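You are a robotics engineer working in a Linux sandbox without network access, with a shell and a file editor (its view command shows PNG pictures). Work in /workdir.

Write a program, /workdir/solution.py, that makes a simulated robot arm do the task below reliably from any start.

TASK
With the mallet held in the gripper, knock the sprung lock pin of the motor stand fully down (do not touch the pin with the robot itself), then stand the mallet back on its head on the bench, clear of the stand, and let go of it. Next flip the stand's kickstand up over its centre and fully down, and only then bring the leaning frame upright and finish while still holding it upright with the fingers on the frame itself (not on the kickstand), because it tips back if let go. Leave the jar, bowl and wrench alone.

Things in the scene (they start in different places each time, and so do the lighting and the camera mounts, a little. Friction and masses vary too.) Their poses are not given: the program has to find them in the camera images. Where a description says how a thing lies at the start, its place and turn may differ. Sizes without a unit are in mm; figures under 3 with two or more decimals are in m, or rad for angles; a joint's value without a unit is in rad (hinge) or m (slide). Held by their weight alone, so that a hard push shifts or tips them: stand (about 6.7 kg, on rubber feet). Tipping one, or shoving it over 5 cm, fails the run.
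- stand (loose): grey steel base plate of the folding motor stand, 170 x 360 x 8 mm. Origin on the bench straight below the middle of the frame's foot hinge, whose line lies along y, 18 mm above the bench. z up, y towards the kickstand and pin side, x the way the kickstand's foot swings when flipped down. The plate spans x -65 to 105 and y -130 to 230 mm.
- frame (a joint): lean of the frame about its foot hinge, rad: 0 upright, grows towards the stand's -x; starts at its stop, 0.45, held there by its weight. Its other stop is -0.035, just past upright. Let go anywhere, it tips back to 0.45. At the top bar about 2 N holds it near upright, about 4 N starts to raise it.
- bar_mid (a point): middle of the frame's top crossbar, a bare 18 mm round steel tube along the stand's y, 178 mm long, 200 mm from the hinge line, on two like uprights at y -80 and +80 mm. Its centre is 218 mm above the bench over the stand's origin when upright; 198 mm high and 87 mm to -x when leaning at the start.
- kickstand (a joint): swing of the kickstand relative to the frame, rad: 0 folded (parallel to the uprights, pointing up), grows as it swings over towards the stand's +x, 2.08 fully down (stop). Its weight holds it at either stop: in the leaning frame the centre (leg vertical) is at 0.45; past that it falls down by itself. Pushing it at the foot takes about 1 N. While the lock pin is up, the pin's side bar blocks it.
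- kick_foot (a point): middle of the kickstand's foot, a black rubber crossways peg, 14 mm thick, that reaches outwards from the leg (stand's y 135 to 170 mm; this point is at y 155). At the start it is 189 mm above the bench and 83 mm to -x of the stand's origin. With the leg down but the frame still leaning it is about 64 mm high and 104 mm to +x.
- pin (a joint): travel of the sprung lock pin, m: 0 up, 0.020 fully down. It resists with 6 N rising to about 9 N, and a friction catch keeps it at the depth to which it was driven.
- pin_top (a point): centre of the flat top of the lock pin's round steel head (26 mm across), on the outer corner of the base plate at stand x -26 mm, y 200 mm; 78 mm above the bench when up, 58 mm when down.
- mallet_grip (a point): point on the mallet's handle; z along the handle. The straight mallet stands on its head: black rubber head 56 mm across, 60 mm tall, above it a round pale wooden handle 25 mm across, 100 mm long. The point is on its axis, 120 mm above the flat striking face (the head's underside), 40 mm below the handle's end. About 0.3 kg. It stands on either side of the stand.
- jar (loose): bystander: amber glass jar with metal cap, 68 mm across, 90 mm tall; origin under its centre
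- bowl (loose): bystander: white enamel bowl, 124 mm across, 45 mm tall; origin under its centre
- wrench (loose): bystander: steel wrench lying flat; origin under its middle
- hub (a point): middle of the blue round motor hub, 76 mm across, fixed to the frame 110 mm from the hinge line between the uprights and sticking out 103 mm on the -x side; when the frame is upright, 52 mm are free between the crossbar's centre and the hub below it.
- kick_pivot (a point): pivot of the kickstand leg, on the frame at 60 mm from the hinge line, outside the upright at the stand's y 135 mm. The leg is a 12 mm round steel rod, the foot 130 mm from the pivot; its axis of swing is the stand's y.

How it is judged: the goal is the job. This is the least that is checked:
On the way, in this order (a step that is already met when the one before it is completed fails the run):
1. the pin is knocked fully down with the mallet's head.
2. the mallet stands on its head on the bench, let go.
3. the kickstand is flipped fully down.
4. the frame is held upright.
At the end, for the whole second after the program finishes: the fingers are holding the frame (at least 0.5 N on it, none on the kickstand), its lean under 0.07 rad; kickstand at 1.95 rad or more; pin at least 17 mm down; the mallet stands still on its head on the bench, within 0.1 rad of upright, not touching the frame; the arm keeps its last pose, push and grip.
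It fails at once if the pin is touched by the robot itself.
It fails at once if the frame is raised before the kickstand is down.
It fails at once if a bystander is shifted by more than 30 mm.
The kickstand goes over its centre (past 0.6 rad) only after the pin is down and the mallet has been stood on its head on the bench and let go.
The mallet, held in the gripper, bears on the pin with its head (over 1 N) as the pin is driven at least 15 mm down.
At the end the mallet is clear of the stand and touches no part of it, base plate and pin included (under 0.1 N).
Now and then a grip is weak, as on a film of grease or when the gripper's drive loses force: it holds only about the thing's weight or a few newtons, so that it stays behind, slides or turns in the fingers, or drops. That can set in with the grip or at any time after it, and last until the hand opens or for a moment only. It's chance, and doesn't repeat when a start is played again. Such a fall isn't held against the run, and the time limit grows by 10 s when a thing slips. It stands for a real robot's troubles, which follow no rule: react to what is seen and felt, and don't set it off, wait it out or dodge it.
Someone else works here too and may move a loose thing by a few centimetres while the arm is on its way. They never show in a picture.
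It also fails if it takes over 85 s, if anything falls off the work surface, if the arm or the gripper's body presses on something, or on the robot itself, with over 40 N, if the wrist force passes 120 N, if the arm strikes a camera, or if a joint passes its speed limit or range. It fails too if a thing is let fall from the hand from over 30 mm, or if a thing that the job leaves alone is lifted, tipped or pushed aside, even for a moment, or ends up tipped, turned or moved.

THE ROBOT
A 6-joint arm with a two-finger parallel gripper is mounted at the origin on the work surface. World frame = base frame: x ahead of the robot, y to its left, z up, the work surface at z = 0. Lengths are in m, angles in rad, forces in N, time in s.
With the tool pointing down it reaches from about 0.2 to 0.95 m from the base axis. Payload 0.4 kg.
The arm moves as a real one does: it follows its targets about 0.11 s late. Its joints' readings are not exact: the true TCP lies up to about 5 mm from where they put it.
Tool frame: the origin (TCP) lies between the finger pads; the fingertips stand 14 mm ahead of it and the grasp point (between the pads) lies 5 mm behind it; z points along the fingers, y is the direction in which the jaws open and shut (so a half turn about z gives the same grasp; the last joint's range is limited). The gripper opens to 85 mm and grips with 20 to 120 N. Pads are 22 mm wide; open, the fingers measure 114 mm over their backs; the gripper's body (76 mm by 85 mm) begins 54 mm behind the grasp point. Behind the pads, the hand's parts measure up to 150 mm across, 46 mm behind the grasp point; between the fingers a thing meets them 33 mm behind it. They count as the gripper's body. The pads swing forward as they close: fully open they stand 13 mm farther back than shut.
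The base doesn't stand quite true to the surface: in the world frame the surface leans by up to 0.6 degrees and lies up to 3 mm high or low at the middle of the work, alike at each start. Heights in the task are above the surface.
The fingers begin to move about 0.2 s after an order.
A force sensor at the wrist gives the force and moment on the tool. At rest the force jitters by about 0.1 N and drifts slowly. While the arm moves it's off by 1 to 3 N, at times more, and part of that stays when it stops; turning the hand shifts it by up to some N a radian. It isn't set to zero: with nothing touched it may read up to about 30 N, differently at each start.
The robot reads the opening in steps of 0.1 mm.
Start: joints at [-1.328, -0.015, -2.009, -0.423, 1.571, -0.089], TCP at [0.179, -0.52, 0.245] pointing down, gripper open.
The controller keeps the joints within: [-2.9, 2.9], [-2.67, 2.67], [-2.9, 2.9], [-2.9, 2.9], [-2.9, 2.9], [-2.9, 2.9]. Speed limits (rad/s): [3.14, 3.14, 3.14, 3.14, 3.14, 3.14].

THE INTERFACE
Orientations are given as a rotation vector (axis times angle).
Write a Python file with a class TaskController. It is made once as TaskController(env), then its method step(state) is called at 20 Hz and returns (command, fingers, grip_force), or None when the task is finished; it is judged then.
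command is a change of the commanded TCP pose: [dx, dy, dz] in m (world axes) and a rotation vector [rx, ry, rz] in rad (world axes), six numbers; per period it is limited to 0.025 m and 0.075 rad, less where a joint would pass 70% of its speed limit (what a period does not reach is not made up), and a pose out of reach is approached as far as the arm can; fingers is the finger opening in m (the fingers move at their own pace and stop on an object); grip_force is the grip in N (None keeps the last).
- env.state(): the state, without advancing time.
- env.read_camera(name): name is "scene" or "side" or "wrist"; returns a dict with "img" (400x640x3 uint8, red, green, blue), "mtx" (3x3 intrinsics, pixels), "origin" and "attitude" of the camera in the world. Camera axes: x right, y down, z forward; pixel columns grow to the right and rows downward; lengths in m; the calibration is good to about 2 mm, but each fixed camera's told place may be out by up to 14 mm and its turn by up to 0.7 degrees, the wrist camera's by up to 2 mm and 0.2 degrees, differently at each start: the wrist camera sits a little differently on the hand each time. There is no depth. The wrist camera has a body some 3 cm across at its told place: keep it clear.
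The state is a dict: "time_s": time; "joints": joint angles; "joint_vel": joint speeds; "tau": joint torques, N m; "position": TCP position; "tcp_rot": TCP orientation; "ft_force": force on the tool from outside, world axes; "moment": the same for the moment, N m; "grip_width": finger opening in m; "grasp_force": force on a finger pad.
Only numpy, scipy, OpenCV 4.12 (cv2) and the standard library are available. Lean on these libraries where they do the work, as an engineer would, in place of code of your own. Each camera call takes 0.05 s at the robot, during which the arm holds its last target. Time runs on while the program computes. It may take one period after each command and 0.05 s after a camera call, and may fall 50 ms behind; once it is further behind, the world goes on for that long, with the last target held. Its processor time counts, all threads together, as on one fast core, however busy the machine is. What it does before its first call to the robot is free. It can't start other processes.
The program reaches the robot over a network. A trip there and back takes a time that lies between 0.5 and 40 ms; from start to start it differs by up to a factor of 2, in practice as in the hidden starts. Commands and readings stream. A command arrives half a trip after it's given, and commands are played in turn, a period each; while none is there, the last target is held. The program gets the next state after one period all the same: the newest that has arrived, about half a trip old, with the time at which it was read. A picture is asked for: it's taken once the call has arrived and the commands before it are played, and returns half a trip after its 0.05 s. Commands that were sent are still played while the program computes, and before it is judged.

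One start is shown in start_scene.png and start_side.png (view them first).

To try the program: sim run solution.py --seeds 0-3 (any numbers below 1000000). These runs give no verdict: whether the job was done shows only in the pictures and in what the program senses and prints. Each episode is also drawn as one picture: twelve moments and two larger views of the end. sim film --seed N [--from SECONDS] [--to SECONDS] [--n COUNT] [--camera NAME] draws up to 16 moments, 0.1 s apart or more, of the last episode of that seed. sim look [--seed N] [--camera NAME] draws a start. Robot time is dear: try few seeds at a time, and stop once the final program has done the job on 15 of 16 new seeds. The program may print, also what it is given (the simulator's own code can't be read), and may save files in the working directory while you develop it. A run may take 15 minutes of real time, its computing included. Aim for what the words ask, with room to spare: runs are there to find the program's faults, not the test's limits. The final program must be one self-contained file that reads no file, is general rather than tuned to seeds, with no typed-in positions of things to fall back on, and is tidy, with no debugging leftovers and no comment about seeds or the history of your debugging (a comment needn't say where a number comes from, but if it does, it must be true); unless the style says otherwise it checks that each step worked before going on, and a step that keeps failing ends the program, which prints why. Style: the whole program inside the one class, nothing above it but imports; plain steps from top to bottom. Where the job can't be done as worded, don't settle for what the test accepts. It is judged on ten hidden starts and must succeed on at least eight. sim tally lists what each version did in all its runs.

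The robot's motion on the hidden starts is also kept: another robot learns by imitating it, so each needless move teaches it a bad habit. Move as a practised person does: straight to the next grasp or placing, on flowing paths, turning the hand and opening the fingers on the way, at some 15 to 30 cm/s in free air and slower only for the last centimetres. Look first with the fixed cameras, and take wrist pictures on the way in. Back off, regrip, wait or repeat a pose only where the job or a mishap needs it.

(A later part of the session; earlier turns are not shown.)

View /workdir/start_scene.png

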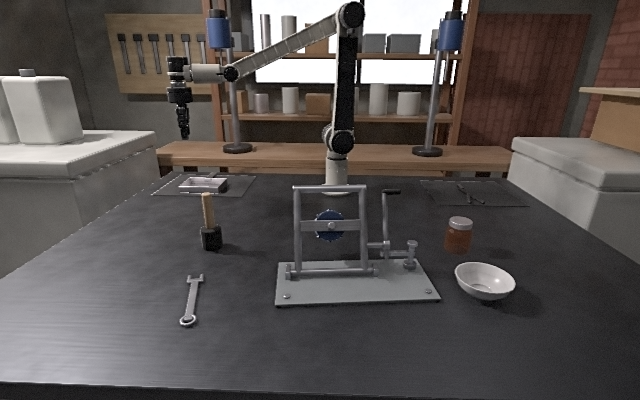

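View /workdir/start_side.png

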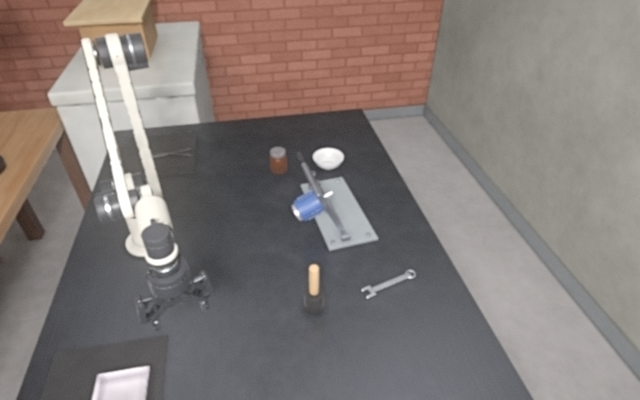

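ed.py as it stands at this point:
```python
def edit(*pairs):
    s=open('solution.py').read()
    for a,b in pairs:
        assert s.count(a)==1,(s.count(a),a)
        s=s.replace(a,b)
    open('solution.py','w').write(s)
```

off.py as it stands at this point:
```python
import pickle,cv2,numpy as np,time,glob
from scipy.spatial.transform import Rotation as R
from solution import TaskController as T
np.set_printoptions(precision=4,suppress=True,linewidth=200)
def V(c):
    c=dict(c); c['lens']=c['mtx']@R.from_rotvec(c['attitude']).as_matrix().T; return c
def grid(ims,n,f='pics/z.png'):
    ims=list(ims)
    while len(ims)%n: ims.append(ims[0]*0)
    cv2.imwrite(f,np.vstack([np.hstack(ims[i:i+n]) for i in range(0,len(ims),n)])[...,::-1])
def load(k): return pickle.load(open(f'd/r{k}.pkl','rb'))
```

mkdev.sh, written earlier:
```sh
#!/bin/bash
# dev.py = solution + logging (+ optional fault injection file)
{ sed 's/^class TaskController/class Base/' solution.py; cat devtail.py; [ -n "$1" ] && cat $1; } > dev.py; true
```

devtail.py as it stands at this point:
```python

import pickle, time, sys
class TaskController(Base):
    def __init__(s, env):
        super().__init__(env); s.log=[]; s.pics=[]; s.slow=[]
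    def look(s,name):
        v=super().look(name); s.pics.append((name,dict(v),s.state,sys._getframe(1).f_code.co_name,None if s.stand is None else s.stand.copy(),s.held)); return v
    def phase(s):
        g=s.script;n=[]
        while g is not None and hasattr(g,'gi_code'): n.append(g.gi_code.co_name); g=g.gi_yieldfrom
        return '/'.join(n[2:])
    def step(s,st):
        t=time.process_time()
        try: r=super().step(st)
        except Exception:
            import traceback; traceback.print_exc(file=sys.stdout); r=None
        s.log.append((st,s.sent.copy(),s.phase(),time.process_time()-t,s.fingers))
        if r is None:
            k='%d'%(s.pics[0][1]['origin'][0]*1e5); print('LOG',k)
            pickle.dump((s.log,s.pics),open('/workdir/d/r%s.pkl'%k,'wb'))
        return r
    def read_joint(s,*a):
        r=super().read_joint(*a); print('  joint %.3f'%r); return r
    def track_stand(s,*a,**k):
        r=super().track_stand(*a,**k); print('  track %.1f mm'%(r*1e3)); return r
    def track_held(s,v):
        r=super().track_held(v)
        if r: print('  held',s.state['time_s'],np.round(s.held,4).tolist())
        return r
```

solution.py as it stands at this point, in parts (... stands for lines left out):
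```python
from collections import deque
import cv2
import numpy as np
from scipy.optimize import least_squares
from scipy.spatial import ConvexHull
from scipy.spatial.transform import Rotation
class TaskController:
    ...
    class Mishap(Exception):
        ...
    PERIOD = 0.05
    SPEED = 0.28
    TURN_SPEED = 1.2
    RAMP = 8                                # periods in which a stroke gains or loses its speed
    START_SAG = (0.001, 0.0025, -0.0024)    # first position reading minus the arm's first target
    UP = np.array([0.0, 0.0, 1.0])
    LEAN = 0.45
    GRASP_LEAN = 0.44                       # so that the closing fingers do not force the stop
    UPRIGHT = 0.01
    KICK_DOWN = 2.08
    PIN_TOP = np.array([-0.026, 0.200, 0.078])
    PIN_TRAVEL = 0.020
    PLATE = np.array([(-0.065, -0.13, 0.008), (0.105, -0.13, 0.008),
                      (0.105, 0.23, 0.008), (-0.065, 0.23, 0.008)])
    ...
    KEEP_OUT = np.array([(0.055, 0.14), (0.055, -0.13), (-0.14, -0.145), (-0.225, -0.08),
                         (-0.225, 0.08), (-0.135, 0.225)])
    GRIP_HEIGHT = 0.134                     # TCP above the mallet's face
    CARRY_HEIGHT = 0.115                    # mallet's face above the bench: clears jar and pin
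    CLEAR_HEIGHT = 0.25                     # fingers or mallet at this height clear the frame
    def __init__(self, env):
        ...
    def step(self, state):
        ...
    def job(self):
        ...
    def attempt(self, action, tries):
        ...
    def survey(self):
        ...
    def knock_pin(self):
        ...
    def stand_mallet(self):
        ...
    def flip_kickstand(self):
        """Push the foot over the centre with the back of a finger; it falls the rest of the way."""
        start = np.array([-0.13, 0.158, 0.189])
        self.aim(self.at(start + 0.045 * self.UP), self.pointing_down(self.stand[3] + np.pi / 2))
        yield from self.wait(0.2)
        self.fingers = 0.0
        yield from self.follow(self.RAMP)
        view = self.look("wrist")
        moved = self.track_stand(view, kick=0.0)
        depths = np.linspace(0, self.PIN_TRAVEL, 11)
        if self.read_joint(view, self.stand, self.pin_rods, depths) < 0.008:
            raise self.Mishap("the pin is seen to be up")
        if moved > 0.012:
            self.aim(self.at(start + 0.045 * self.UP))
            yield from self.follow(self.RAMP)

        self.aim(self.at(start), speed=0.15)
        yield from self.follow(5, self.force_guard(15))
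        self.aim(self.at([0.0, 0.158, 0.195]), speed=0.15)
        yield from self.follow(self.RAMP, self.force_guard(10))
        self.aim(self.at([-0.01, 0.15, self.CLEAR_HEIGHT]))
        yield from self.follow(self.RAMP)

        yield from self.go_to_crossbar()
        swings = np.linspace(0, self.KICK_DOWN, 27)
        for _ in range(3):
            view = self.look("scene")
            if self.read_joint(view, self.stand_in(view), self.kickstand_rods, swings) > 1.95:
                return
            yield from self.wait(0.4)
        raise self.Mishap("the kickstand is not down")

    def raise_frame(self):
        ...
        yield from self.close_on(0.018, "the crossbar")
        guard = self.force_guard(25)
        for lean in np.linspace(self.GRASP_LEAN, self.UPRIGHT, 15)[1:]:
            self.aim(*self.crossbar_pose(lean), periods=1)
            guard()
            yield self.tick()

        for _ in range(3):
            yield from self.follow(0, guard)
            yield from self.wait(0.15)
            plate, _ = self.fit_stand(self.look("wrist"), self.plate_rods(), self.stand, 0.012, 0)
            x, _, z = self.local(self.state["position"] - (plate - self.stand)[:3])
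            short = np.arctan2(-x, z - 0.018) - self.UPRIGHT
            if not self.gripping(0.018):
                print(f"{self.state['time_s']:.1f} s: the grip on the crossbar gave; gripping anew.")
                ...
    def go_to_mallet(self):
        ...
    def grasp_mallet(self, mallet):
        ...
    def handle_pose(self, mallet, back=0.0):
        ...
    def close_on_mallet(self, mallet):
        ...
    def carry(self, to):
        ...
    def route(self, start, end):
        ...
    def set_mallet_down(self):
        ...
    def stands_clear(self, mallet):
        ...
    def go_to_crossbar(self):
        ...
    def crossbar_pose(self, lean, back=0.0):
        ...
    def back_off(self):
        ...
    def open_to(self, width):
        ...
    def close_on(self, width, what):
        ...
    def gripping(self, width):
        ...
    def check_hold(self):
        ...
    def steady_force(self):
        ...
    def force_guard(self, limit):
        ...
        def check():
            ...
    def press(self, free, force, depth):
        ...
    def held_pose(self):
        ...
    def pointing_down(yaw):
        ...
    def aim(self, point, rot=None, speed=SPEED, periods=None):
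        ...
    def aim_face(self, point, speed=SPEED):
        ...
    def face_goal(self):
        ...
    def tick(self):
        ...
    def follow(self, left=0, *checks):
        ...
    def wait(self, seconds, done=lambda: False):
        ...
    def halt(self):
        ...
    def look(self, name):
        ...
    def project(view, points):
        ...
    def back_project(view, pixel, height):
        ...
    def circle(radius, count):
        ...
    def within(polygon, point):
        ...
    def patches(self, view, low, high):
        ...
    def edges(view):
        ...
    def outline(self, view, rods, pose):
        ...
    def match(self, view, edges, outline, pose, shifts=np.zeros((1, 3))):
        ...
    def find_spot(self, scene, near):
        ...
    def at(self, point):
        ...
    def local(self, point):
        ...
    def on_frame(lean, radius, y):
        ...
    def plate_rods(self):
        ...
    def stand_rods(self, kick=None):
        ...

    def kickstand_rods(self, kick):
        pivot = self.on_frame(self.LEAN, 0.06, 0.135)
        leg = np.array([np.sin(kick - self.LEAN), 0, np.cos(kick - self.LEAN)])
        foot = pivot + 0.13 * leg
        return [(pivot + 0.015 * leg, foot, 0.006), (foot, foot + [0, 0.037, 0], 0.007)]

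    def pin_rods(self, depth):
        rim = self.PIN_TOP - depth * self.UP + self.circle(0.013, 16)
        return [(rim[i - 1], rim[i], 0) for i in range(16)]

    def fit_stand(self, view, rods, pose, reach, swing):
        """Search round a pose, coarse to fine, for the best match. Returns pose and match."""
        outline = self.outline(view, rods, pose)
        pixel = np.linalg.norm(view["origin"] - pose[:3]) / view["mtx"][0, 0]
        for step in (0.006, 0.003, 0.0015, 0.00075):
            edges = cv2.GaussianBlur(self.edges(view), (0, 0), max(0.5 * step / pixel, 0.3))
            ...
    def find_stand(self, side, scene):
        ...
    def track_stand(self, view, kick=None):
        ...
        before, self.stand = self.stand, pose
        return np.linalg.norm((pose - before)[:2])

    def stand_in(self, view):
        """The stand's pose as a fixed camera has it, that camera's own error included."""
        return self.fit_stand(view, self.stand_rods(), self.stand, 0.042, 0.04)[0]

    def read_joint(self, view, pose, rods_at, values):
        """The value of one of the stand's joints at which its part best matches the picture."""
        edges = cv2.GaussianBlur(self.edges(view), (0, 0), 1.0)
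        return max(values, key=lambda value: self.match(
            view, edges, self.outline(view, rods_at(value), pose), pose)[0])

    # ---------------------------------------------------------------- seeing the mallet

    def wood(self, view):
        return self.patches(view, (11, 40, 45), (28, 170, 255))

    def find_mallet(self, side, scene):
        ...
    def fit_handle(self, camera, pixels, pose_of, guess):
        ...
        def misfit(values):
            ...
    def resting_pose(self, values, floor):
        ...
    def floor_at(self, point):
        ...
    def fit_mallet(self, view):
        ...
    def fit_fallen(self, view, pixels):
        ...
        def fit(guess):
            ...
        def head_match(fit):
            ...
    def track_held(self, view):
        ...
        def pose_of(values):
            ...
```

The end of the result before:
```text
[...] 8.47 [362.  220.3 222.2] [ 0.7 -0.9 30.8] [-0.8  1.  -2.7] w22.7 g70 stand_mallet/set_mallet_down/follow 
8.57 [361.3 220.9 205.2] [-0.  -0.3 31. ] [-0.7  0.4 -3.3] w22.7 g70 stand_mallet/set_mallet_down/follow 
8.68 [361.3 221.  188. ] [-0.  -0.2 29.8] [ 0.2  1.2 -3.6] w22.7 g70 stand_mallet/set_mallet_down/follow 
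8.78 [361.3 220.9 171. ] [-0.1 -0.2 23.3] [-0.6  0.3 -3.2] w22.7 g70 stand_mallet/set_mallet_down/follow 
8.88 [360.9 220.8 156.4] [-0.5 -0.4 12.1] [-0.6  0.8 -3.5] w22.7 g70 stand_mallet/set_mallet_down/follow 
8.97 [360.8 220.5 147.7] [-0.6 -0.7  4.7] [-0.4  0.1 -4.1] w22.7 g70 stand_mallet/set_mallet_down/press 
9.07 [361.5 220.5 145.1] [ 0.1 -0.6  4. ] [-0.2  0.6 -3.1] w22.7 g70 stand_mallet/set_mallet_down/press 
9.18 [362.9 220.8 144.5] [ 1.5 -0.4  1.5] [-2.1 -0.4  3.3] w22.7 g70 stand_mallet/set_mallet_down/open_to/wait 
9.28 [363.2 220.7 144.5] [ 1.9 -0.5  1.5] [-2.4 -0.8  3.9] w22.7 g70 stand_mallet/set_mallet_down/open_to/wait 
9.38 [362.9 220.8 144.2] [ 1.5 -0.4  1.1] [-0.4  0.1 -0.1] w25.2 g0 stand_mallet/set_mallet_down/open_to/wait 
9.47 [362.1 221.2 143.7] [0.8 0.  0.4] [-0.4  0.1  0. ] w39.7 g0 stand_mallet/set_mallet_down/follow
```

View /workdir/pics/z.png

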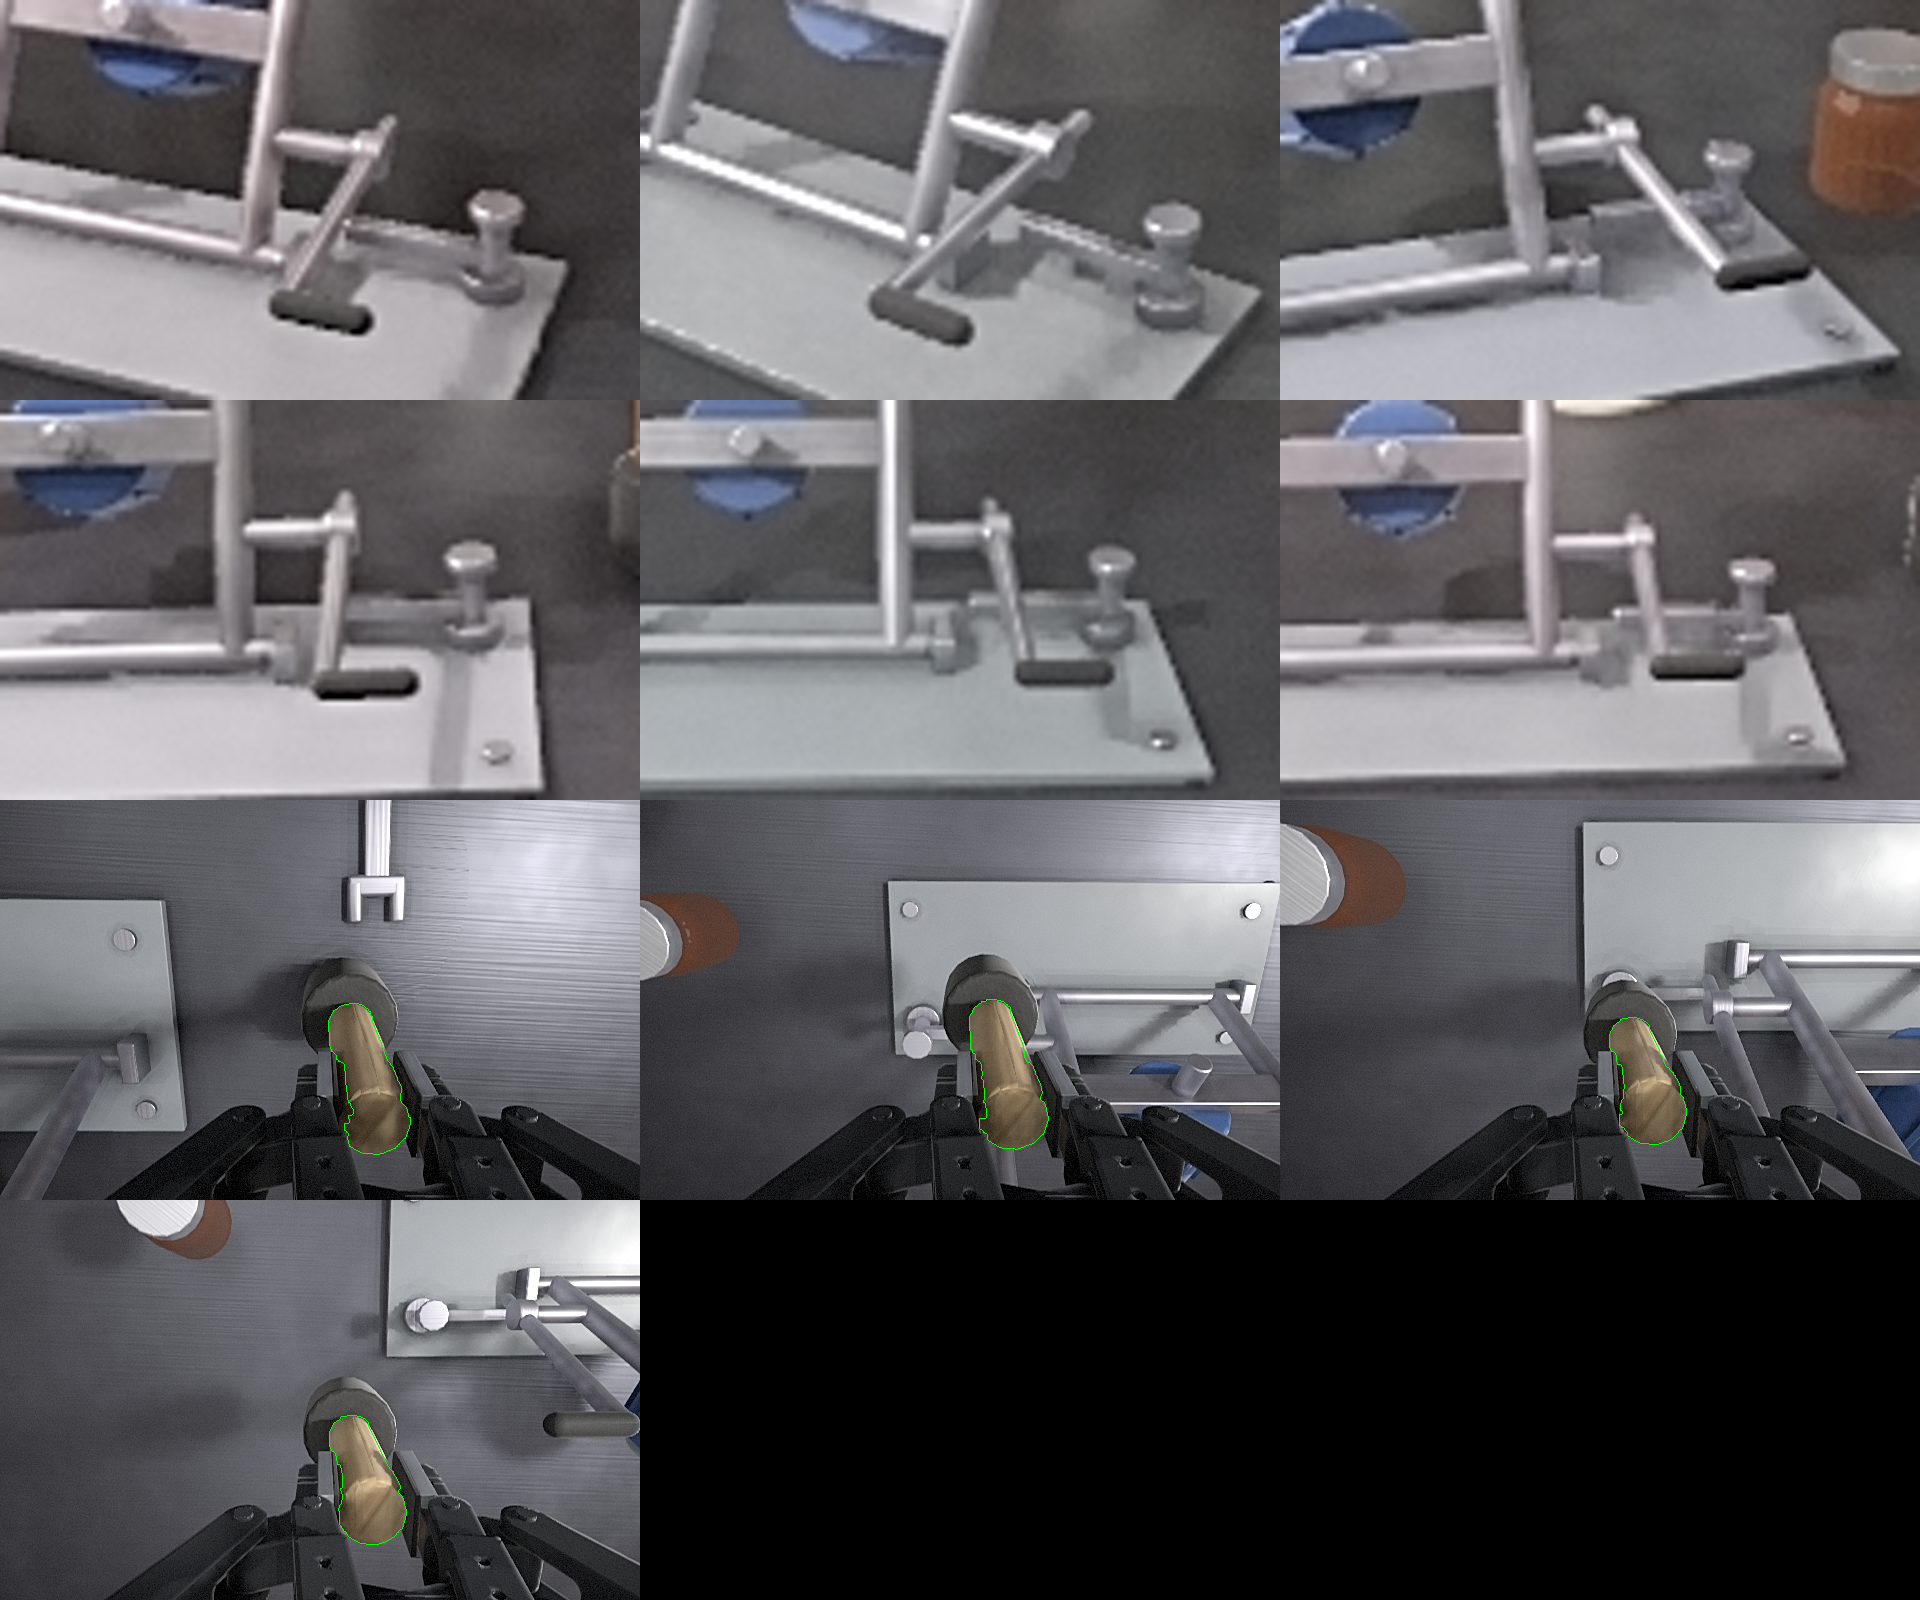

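```bash
cd /workdir; cat > e2.py <<'E'
from ed import edit
edit(
('''        swings = np.linspace(0, self.KICK_DOWN, 27)
        for _ in range(3):
            view = self.look("scene")
            if self.read_joint(view, self.stand_in(view), self.kickstand_rods, swings) > 1.95:
''','''        for _ in range(3):
            if self.kickstand_is_down(self.look("scene")):
'''),
('''        depths = np.linspace(0, self.PIN_TRAVEL, 11)
        if self.read_joint(view, self.stand, self.pin_rods, depths) < 0.008:
''','''        if self.pin_is_up(view):
'''),
('''    def pin_rods(self, depth):
        rim = self.PIN_TOP - depth * self.UP + self.circle(0.013, 16)
        return [(rim[i - 1], rim[i], 0) for i in range(16)]

''',''),
('''    def read_joint(self, view, pose, rods_at, values):
        """The value of one of the stand's joints at which its part best matches the picture."""
        edges = cv2.GaussianBlur(self.edges(view), (0, 0), 1.0)
        return max(values, key=lambda value: self.match(
            view, edges, self.outline(view, rods_at(value), pose), pose)[0])
''','''    def pin_is_up(self, view):
        """Whether the rim of the pin's head clearly fits the picture better up than down."""
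        rim = self.PIN_TOP + self.circle(0.013, 16)
        outline = self.outline(view, [(rim[i - 1], rim[i], 0) for i in range(16)], self.stand)
        up, down = (self.match(view, self.edges(view), outline, self.stand,
                               self.circle(0.001, 6) - depth * self.UP).max()
                    for depth in (0, self.PIN_TRAVEL))
        return up > down + 0.15

    def kickstand_is_down(self, scene):
        """Whether the black foot shows against the plate at the place of the lower stop."""
        pose = self.stand_in(scene)
        grey = cv2.cvtColor(scene["img"], cv2.COLOR_RGB2GRAY).astype(np.float32) + 10
        for kick in self.KICK_DOWN + np.linspace(-0.06, 0.06, 7):
            foot = np.linspace(*self.kickstand_rods(kick)[1][:2], 6)[2:5]
            foot = Rotation.from_euler("z", pose[3]).apply(foot) + pose[:3]
            rows = self.project(scene, np.array([foot + z * self.UP for z in (-0.013, 0, 0.013)]))
            below, on, above = cv2.remap(grey, rows.astype(np.float32), None, cv2.INTER_LINEAR).mean(1)
            if on < 0.8 * min(below, above):
                return True
        return False
'''),
)
s=open('devtail.py').read()
a=s.index("    def read_joint");b=s.index("    def track_stand")
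open('devtail.py','w').write(s[:a]+s[b:]+'''    def fit_mallet(s,v):
        r=super().fit_mallet(v); print('  mallet %.1f'%s.state['time_s'],None if r is None else (s.local(r[0]).round(3),r[1].round(2))); return r
''')
E
python3 e2.py
cat > t4.py <<'E'
from off import *
t=T(None)
for f in('h6204','h5632'):
    log,pics,(S,M)=pickle.load(open(f'd/{f}.pkl','rb'))
    c=V([p for p in pics if p[0]=='wrist'][6][1]);t.stand=S;t.track_stand(c,0.);print('up expected',t.pin_is_up(c))
for k in('36393','35674','35534','34188','34786','37219'):
    log,pics=load(k)
    n,c,st,fn,S,h=[p for p in pics if p[0]=='wrist' and p[2]['grip_width']<.005][-1];c=V(c);t.stand=S;t.track_stand(c,0.);print(t.pin_is_up(c),end=' ')
    n,c,st,fn,S,h=[p for p in pics if p[0]=='scene' and p[2]['grip_width']>.05][-1];print(t.kickstand_is_down(V(c)),t.kickstand_is_down(V(pics[1][1])))
E
python3 t4.py
cat > inj_tip.py <<'E'
    tipped=False
    def knock_pin(s):
        if not s.tipped:
            s.tipped=True
            f,a=yield from s.go_to_mallet()
            ang={0:np.pi,1:2.2,2:-2.4,3:1.57}[int(s.pics[0][1]['origin'][0]*1e5)%4]; print('tip dir',ang)
            d=np.array([np.cos(ang),np.sin(ang)*np.sign(f[1]),0]); s.fingers=0
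            s.aim(f-.05*d+[0,0,.22]); yield from s.follow(); yield from s.wait(.3)
            f,a=s.fit_mallet(s.look('wrist')) or (f,a)
            s.aim(f-.05*d+[0,0,.14]); yield from s.follow()
            s.aim(f+.07*d+[0,0,.135],speed=.12); yield from s.follow()
            raise s.Mishap('INJECTED tip')
        yield from super().knock_pin()
E
./mkdev.sh inj_tip.py; sim run dev.py --seeds 30,31
```

```text
up expected True
up expected True
False True False
False True False
False True False
False True False
False True False
False True False
seed 30: ran (33.61 s, 0.19 s of it while the program computed)
  peaks (forces smoothed over 0.04 s; joint_speed as a share of its limit): {'wrist_N': 20.47, 'joint_speed': 0.54}
  printed:
      mallet 1.9 (array([-0.323, -0.11 ,  0.   ]), array([0., 0., 1.]))
    tip dir 1.57
      mallet 2.9 (array([-0.322, -0.111,  0.   ]), array([0., 0., 1.]))
    5.0 s: INJECTED tip; trying again.
      mallet 7.0 (array([-0.355, -0.153,  0.039]), array([-0.03, -0.98, -0.18]))
      mallet 9.2 (array([-0.354, -0.148,  0.028]), array([-0., -1.,  0.]))
      mallet 9.6 (array([-0.357, -0.157,  0.028]), array([-0.01, -1.  ,  0.06]))
      mallet 10.3 (array([-0.354, -0.148,  0.028]), array([ 0., -1.,  0.]))
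      mallet 10.6 None
      held 13.8833 [[-0.1016, 0.0, 0.0771], [0.8029, -0.0, -0.5961]]
      mallet 16.2 (array([-0.11 , -0.209,  0.   ]), array([0., 0., 1.]))
      mallet 17.0 (array([-0.106, -0.209,  0.   ]), array([0., 0., 1.]))
      mallet 17.7 (array([-0.104, -0.209,  0.   ]), array([0., 0., 1.]))
      mallet 18.3 (array([-0.103, -0.208,  0.   ]), array([0., 0., 1.]))
      track 10.8 mm
      held 22.3333 [[0.0027, 0.0, 0.1395], [-0.0137, -0.0, -0.9999]]
      mallet 25.9 (array([0.12 , 0.469, 0.   ]), array([0., 0., 1.]))
      track 3.7 mm
      track 2.1 mm
    Done: pin down, mallet standing, kickstand down, frame held upright.
    LOG 34415
seed 31: ran (32.78 s, 0.24 s of it while the program computed)
  peaks (forces smoothed over 0.04 s; joint_speed as a share of its limit): {'wrist_N': 17.77, 'joint_speed': 0.55}; upsets: ['mallet was moved 18 mm at 1.9 s']
  printed:
      mallet 1.5 (array([-0.268, -0.131,  0.   ]), array([0., 0., 1.]))
    tip dir 3.141592653589793
      mallet 2.5 (array([-0.27 , -0.111,  0.003]), array([ 0.12, -0.01,  0.99]))
    4.6 s: INJECTED tip; trying again.
      mallet 6.8 (array([-0.314, -0.109,  0.034]), array([-0.99, -0.03, -0.11]))
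      mallet 8.4 (array([-0.31 , -0.108,  0.038]), array([-0.98, -0.04, -0.17]))
      mallet 9.2 (array([-0.311, -0.108,  0.037]), array([-0.99, -0.04, -0.15]))
      mallet 14.1 (array([-0.856,  0.511,  0.028]), array([ 0.52, -0.85, -0.  ]))
    14.1 s: the mallet is not seen standing clear of the stand; trying again.
      mallet 16.5 (array([-0.246, -0.212,  0.   ]), array([0., 0., 1.]))
      mallet 17.4 (array([-0.248, -0.212,  0.   ]), array([0., 0., 1.]))
      mallet 18.1 (array([-0.247, -0.212,  0.   ]), array([0., 0., 1.]))
      track 14.5 mm
      mallet 25.2 (array([-0.121,  0.33 ,  0.   ]), array([0., 0., 1.]))
      track 4.0 mm
      track 2.7 mm
    Done: pin down, mallet standing, kickstand down, frame held upright.
    LOG 35924
seed 30 drawn, picture: /workdir/pics/film_22_30.png
seed 31 drawn, picture: /workdir/pics/film_22_31.png
2 run
```

View /workdir/pics/film_22_30.png

```bash
cd /workdir; cat > t5.py <<'E'
from off import *
t=T(None);ims=[]
for k,a,b in(('34415',6.5,16.5),('35924',2,14.5)):
    log,pics=load(k)
    for n,c,st,fn,S,h in pics:
        if n=='wrist' and a<st['time_s']<b:
            c=V(c);im=c['img'].copy()
            for p in t.wood(c): p=p.astype(int);im[p[:,1],p[:,0]]=(0,255,0)
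            cv2.putText(im,'%.1f %s'%(st['time_s'],fn),(5,20),0,.6,(255,255,0),2);ims.append(im)
grid(ims,3)
E
python3 t5.py
```

View /workdir/pics/z.png

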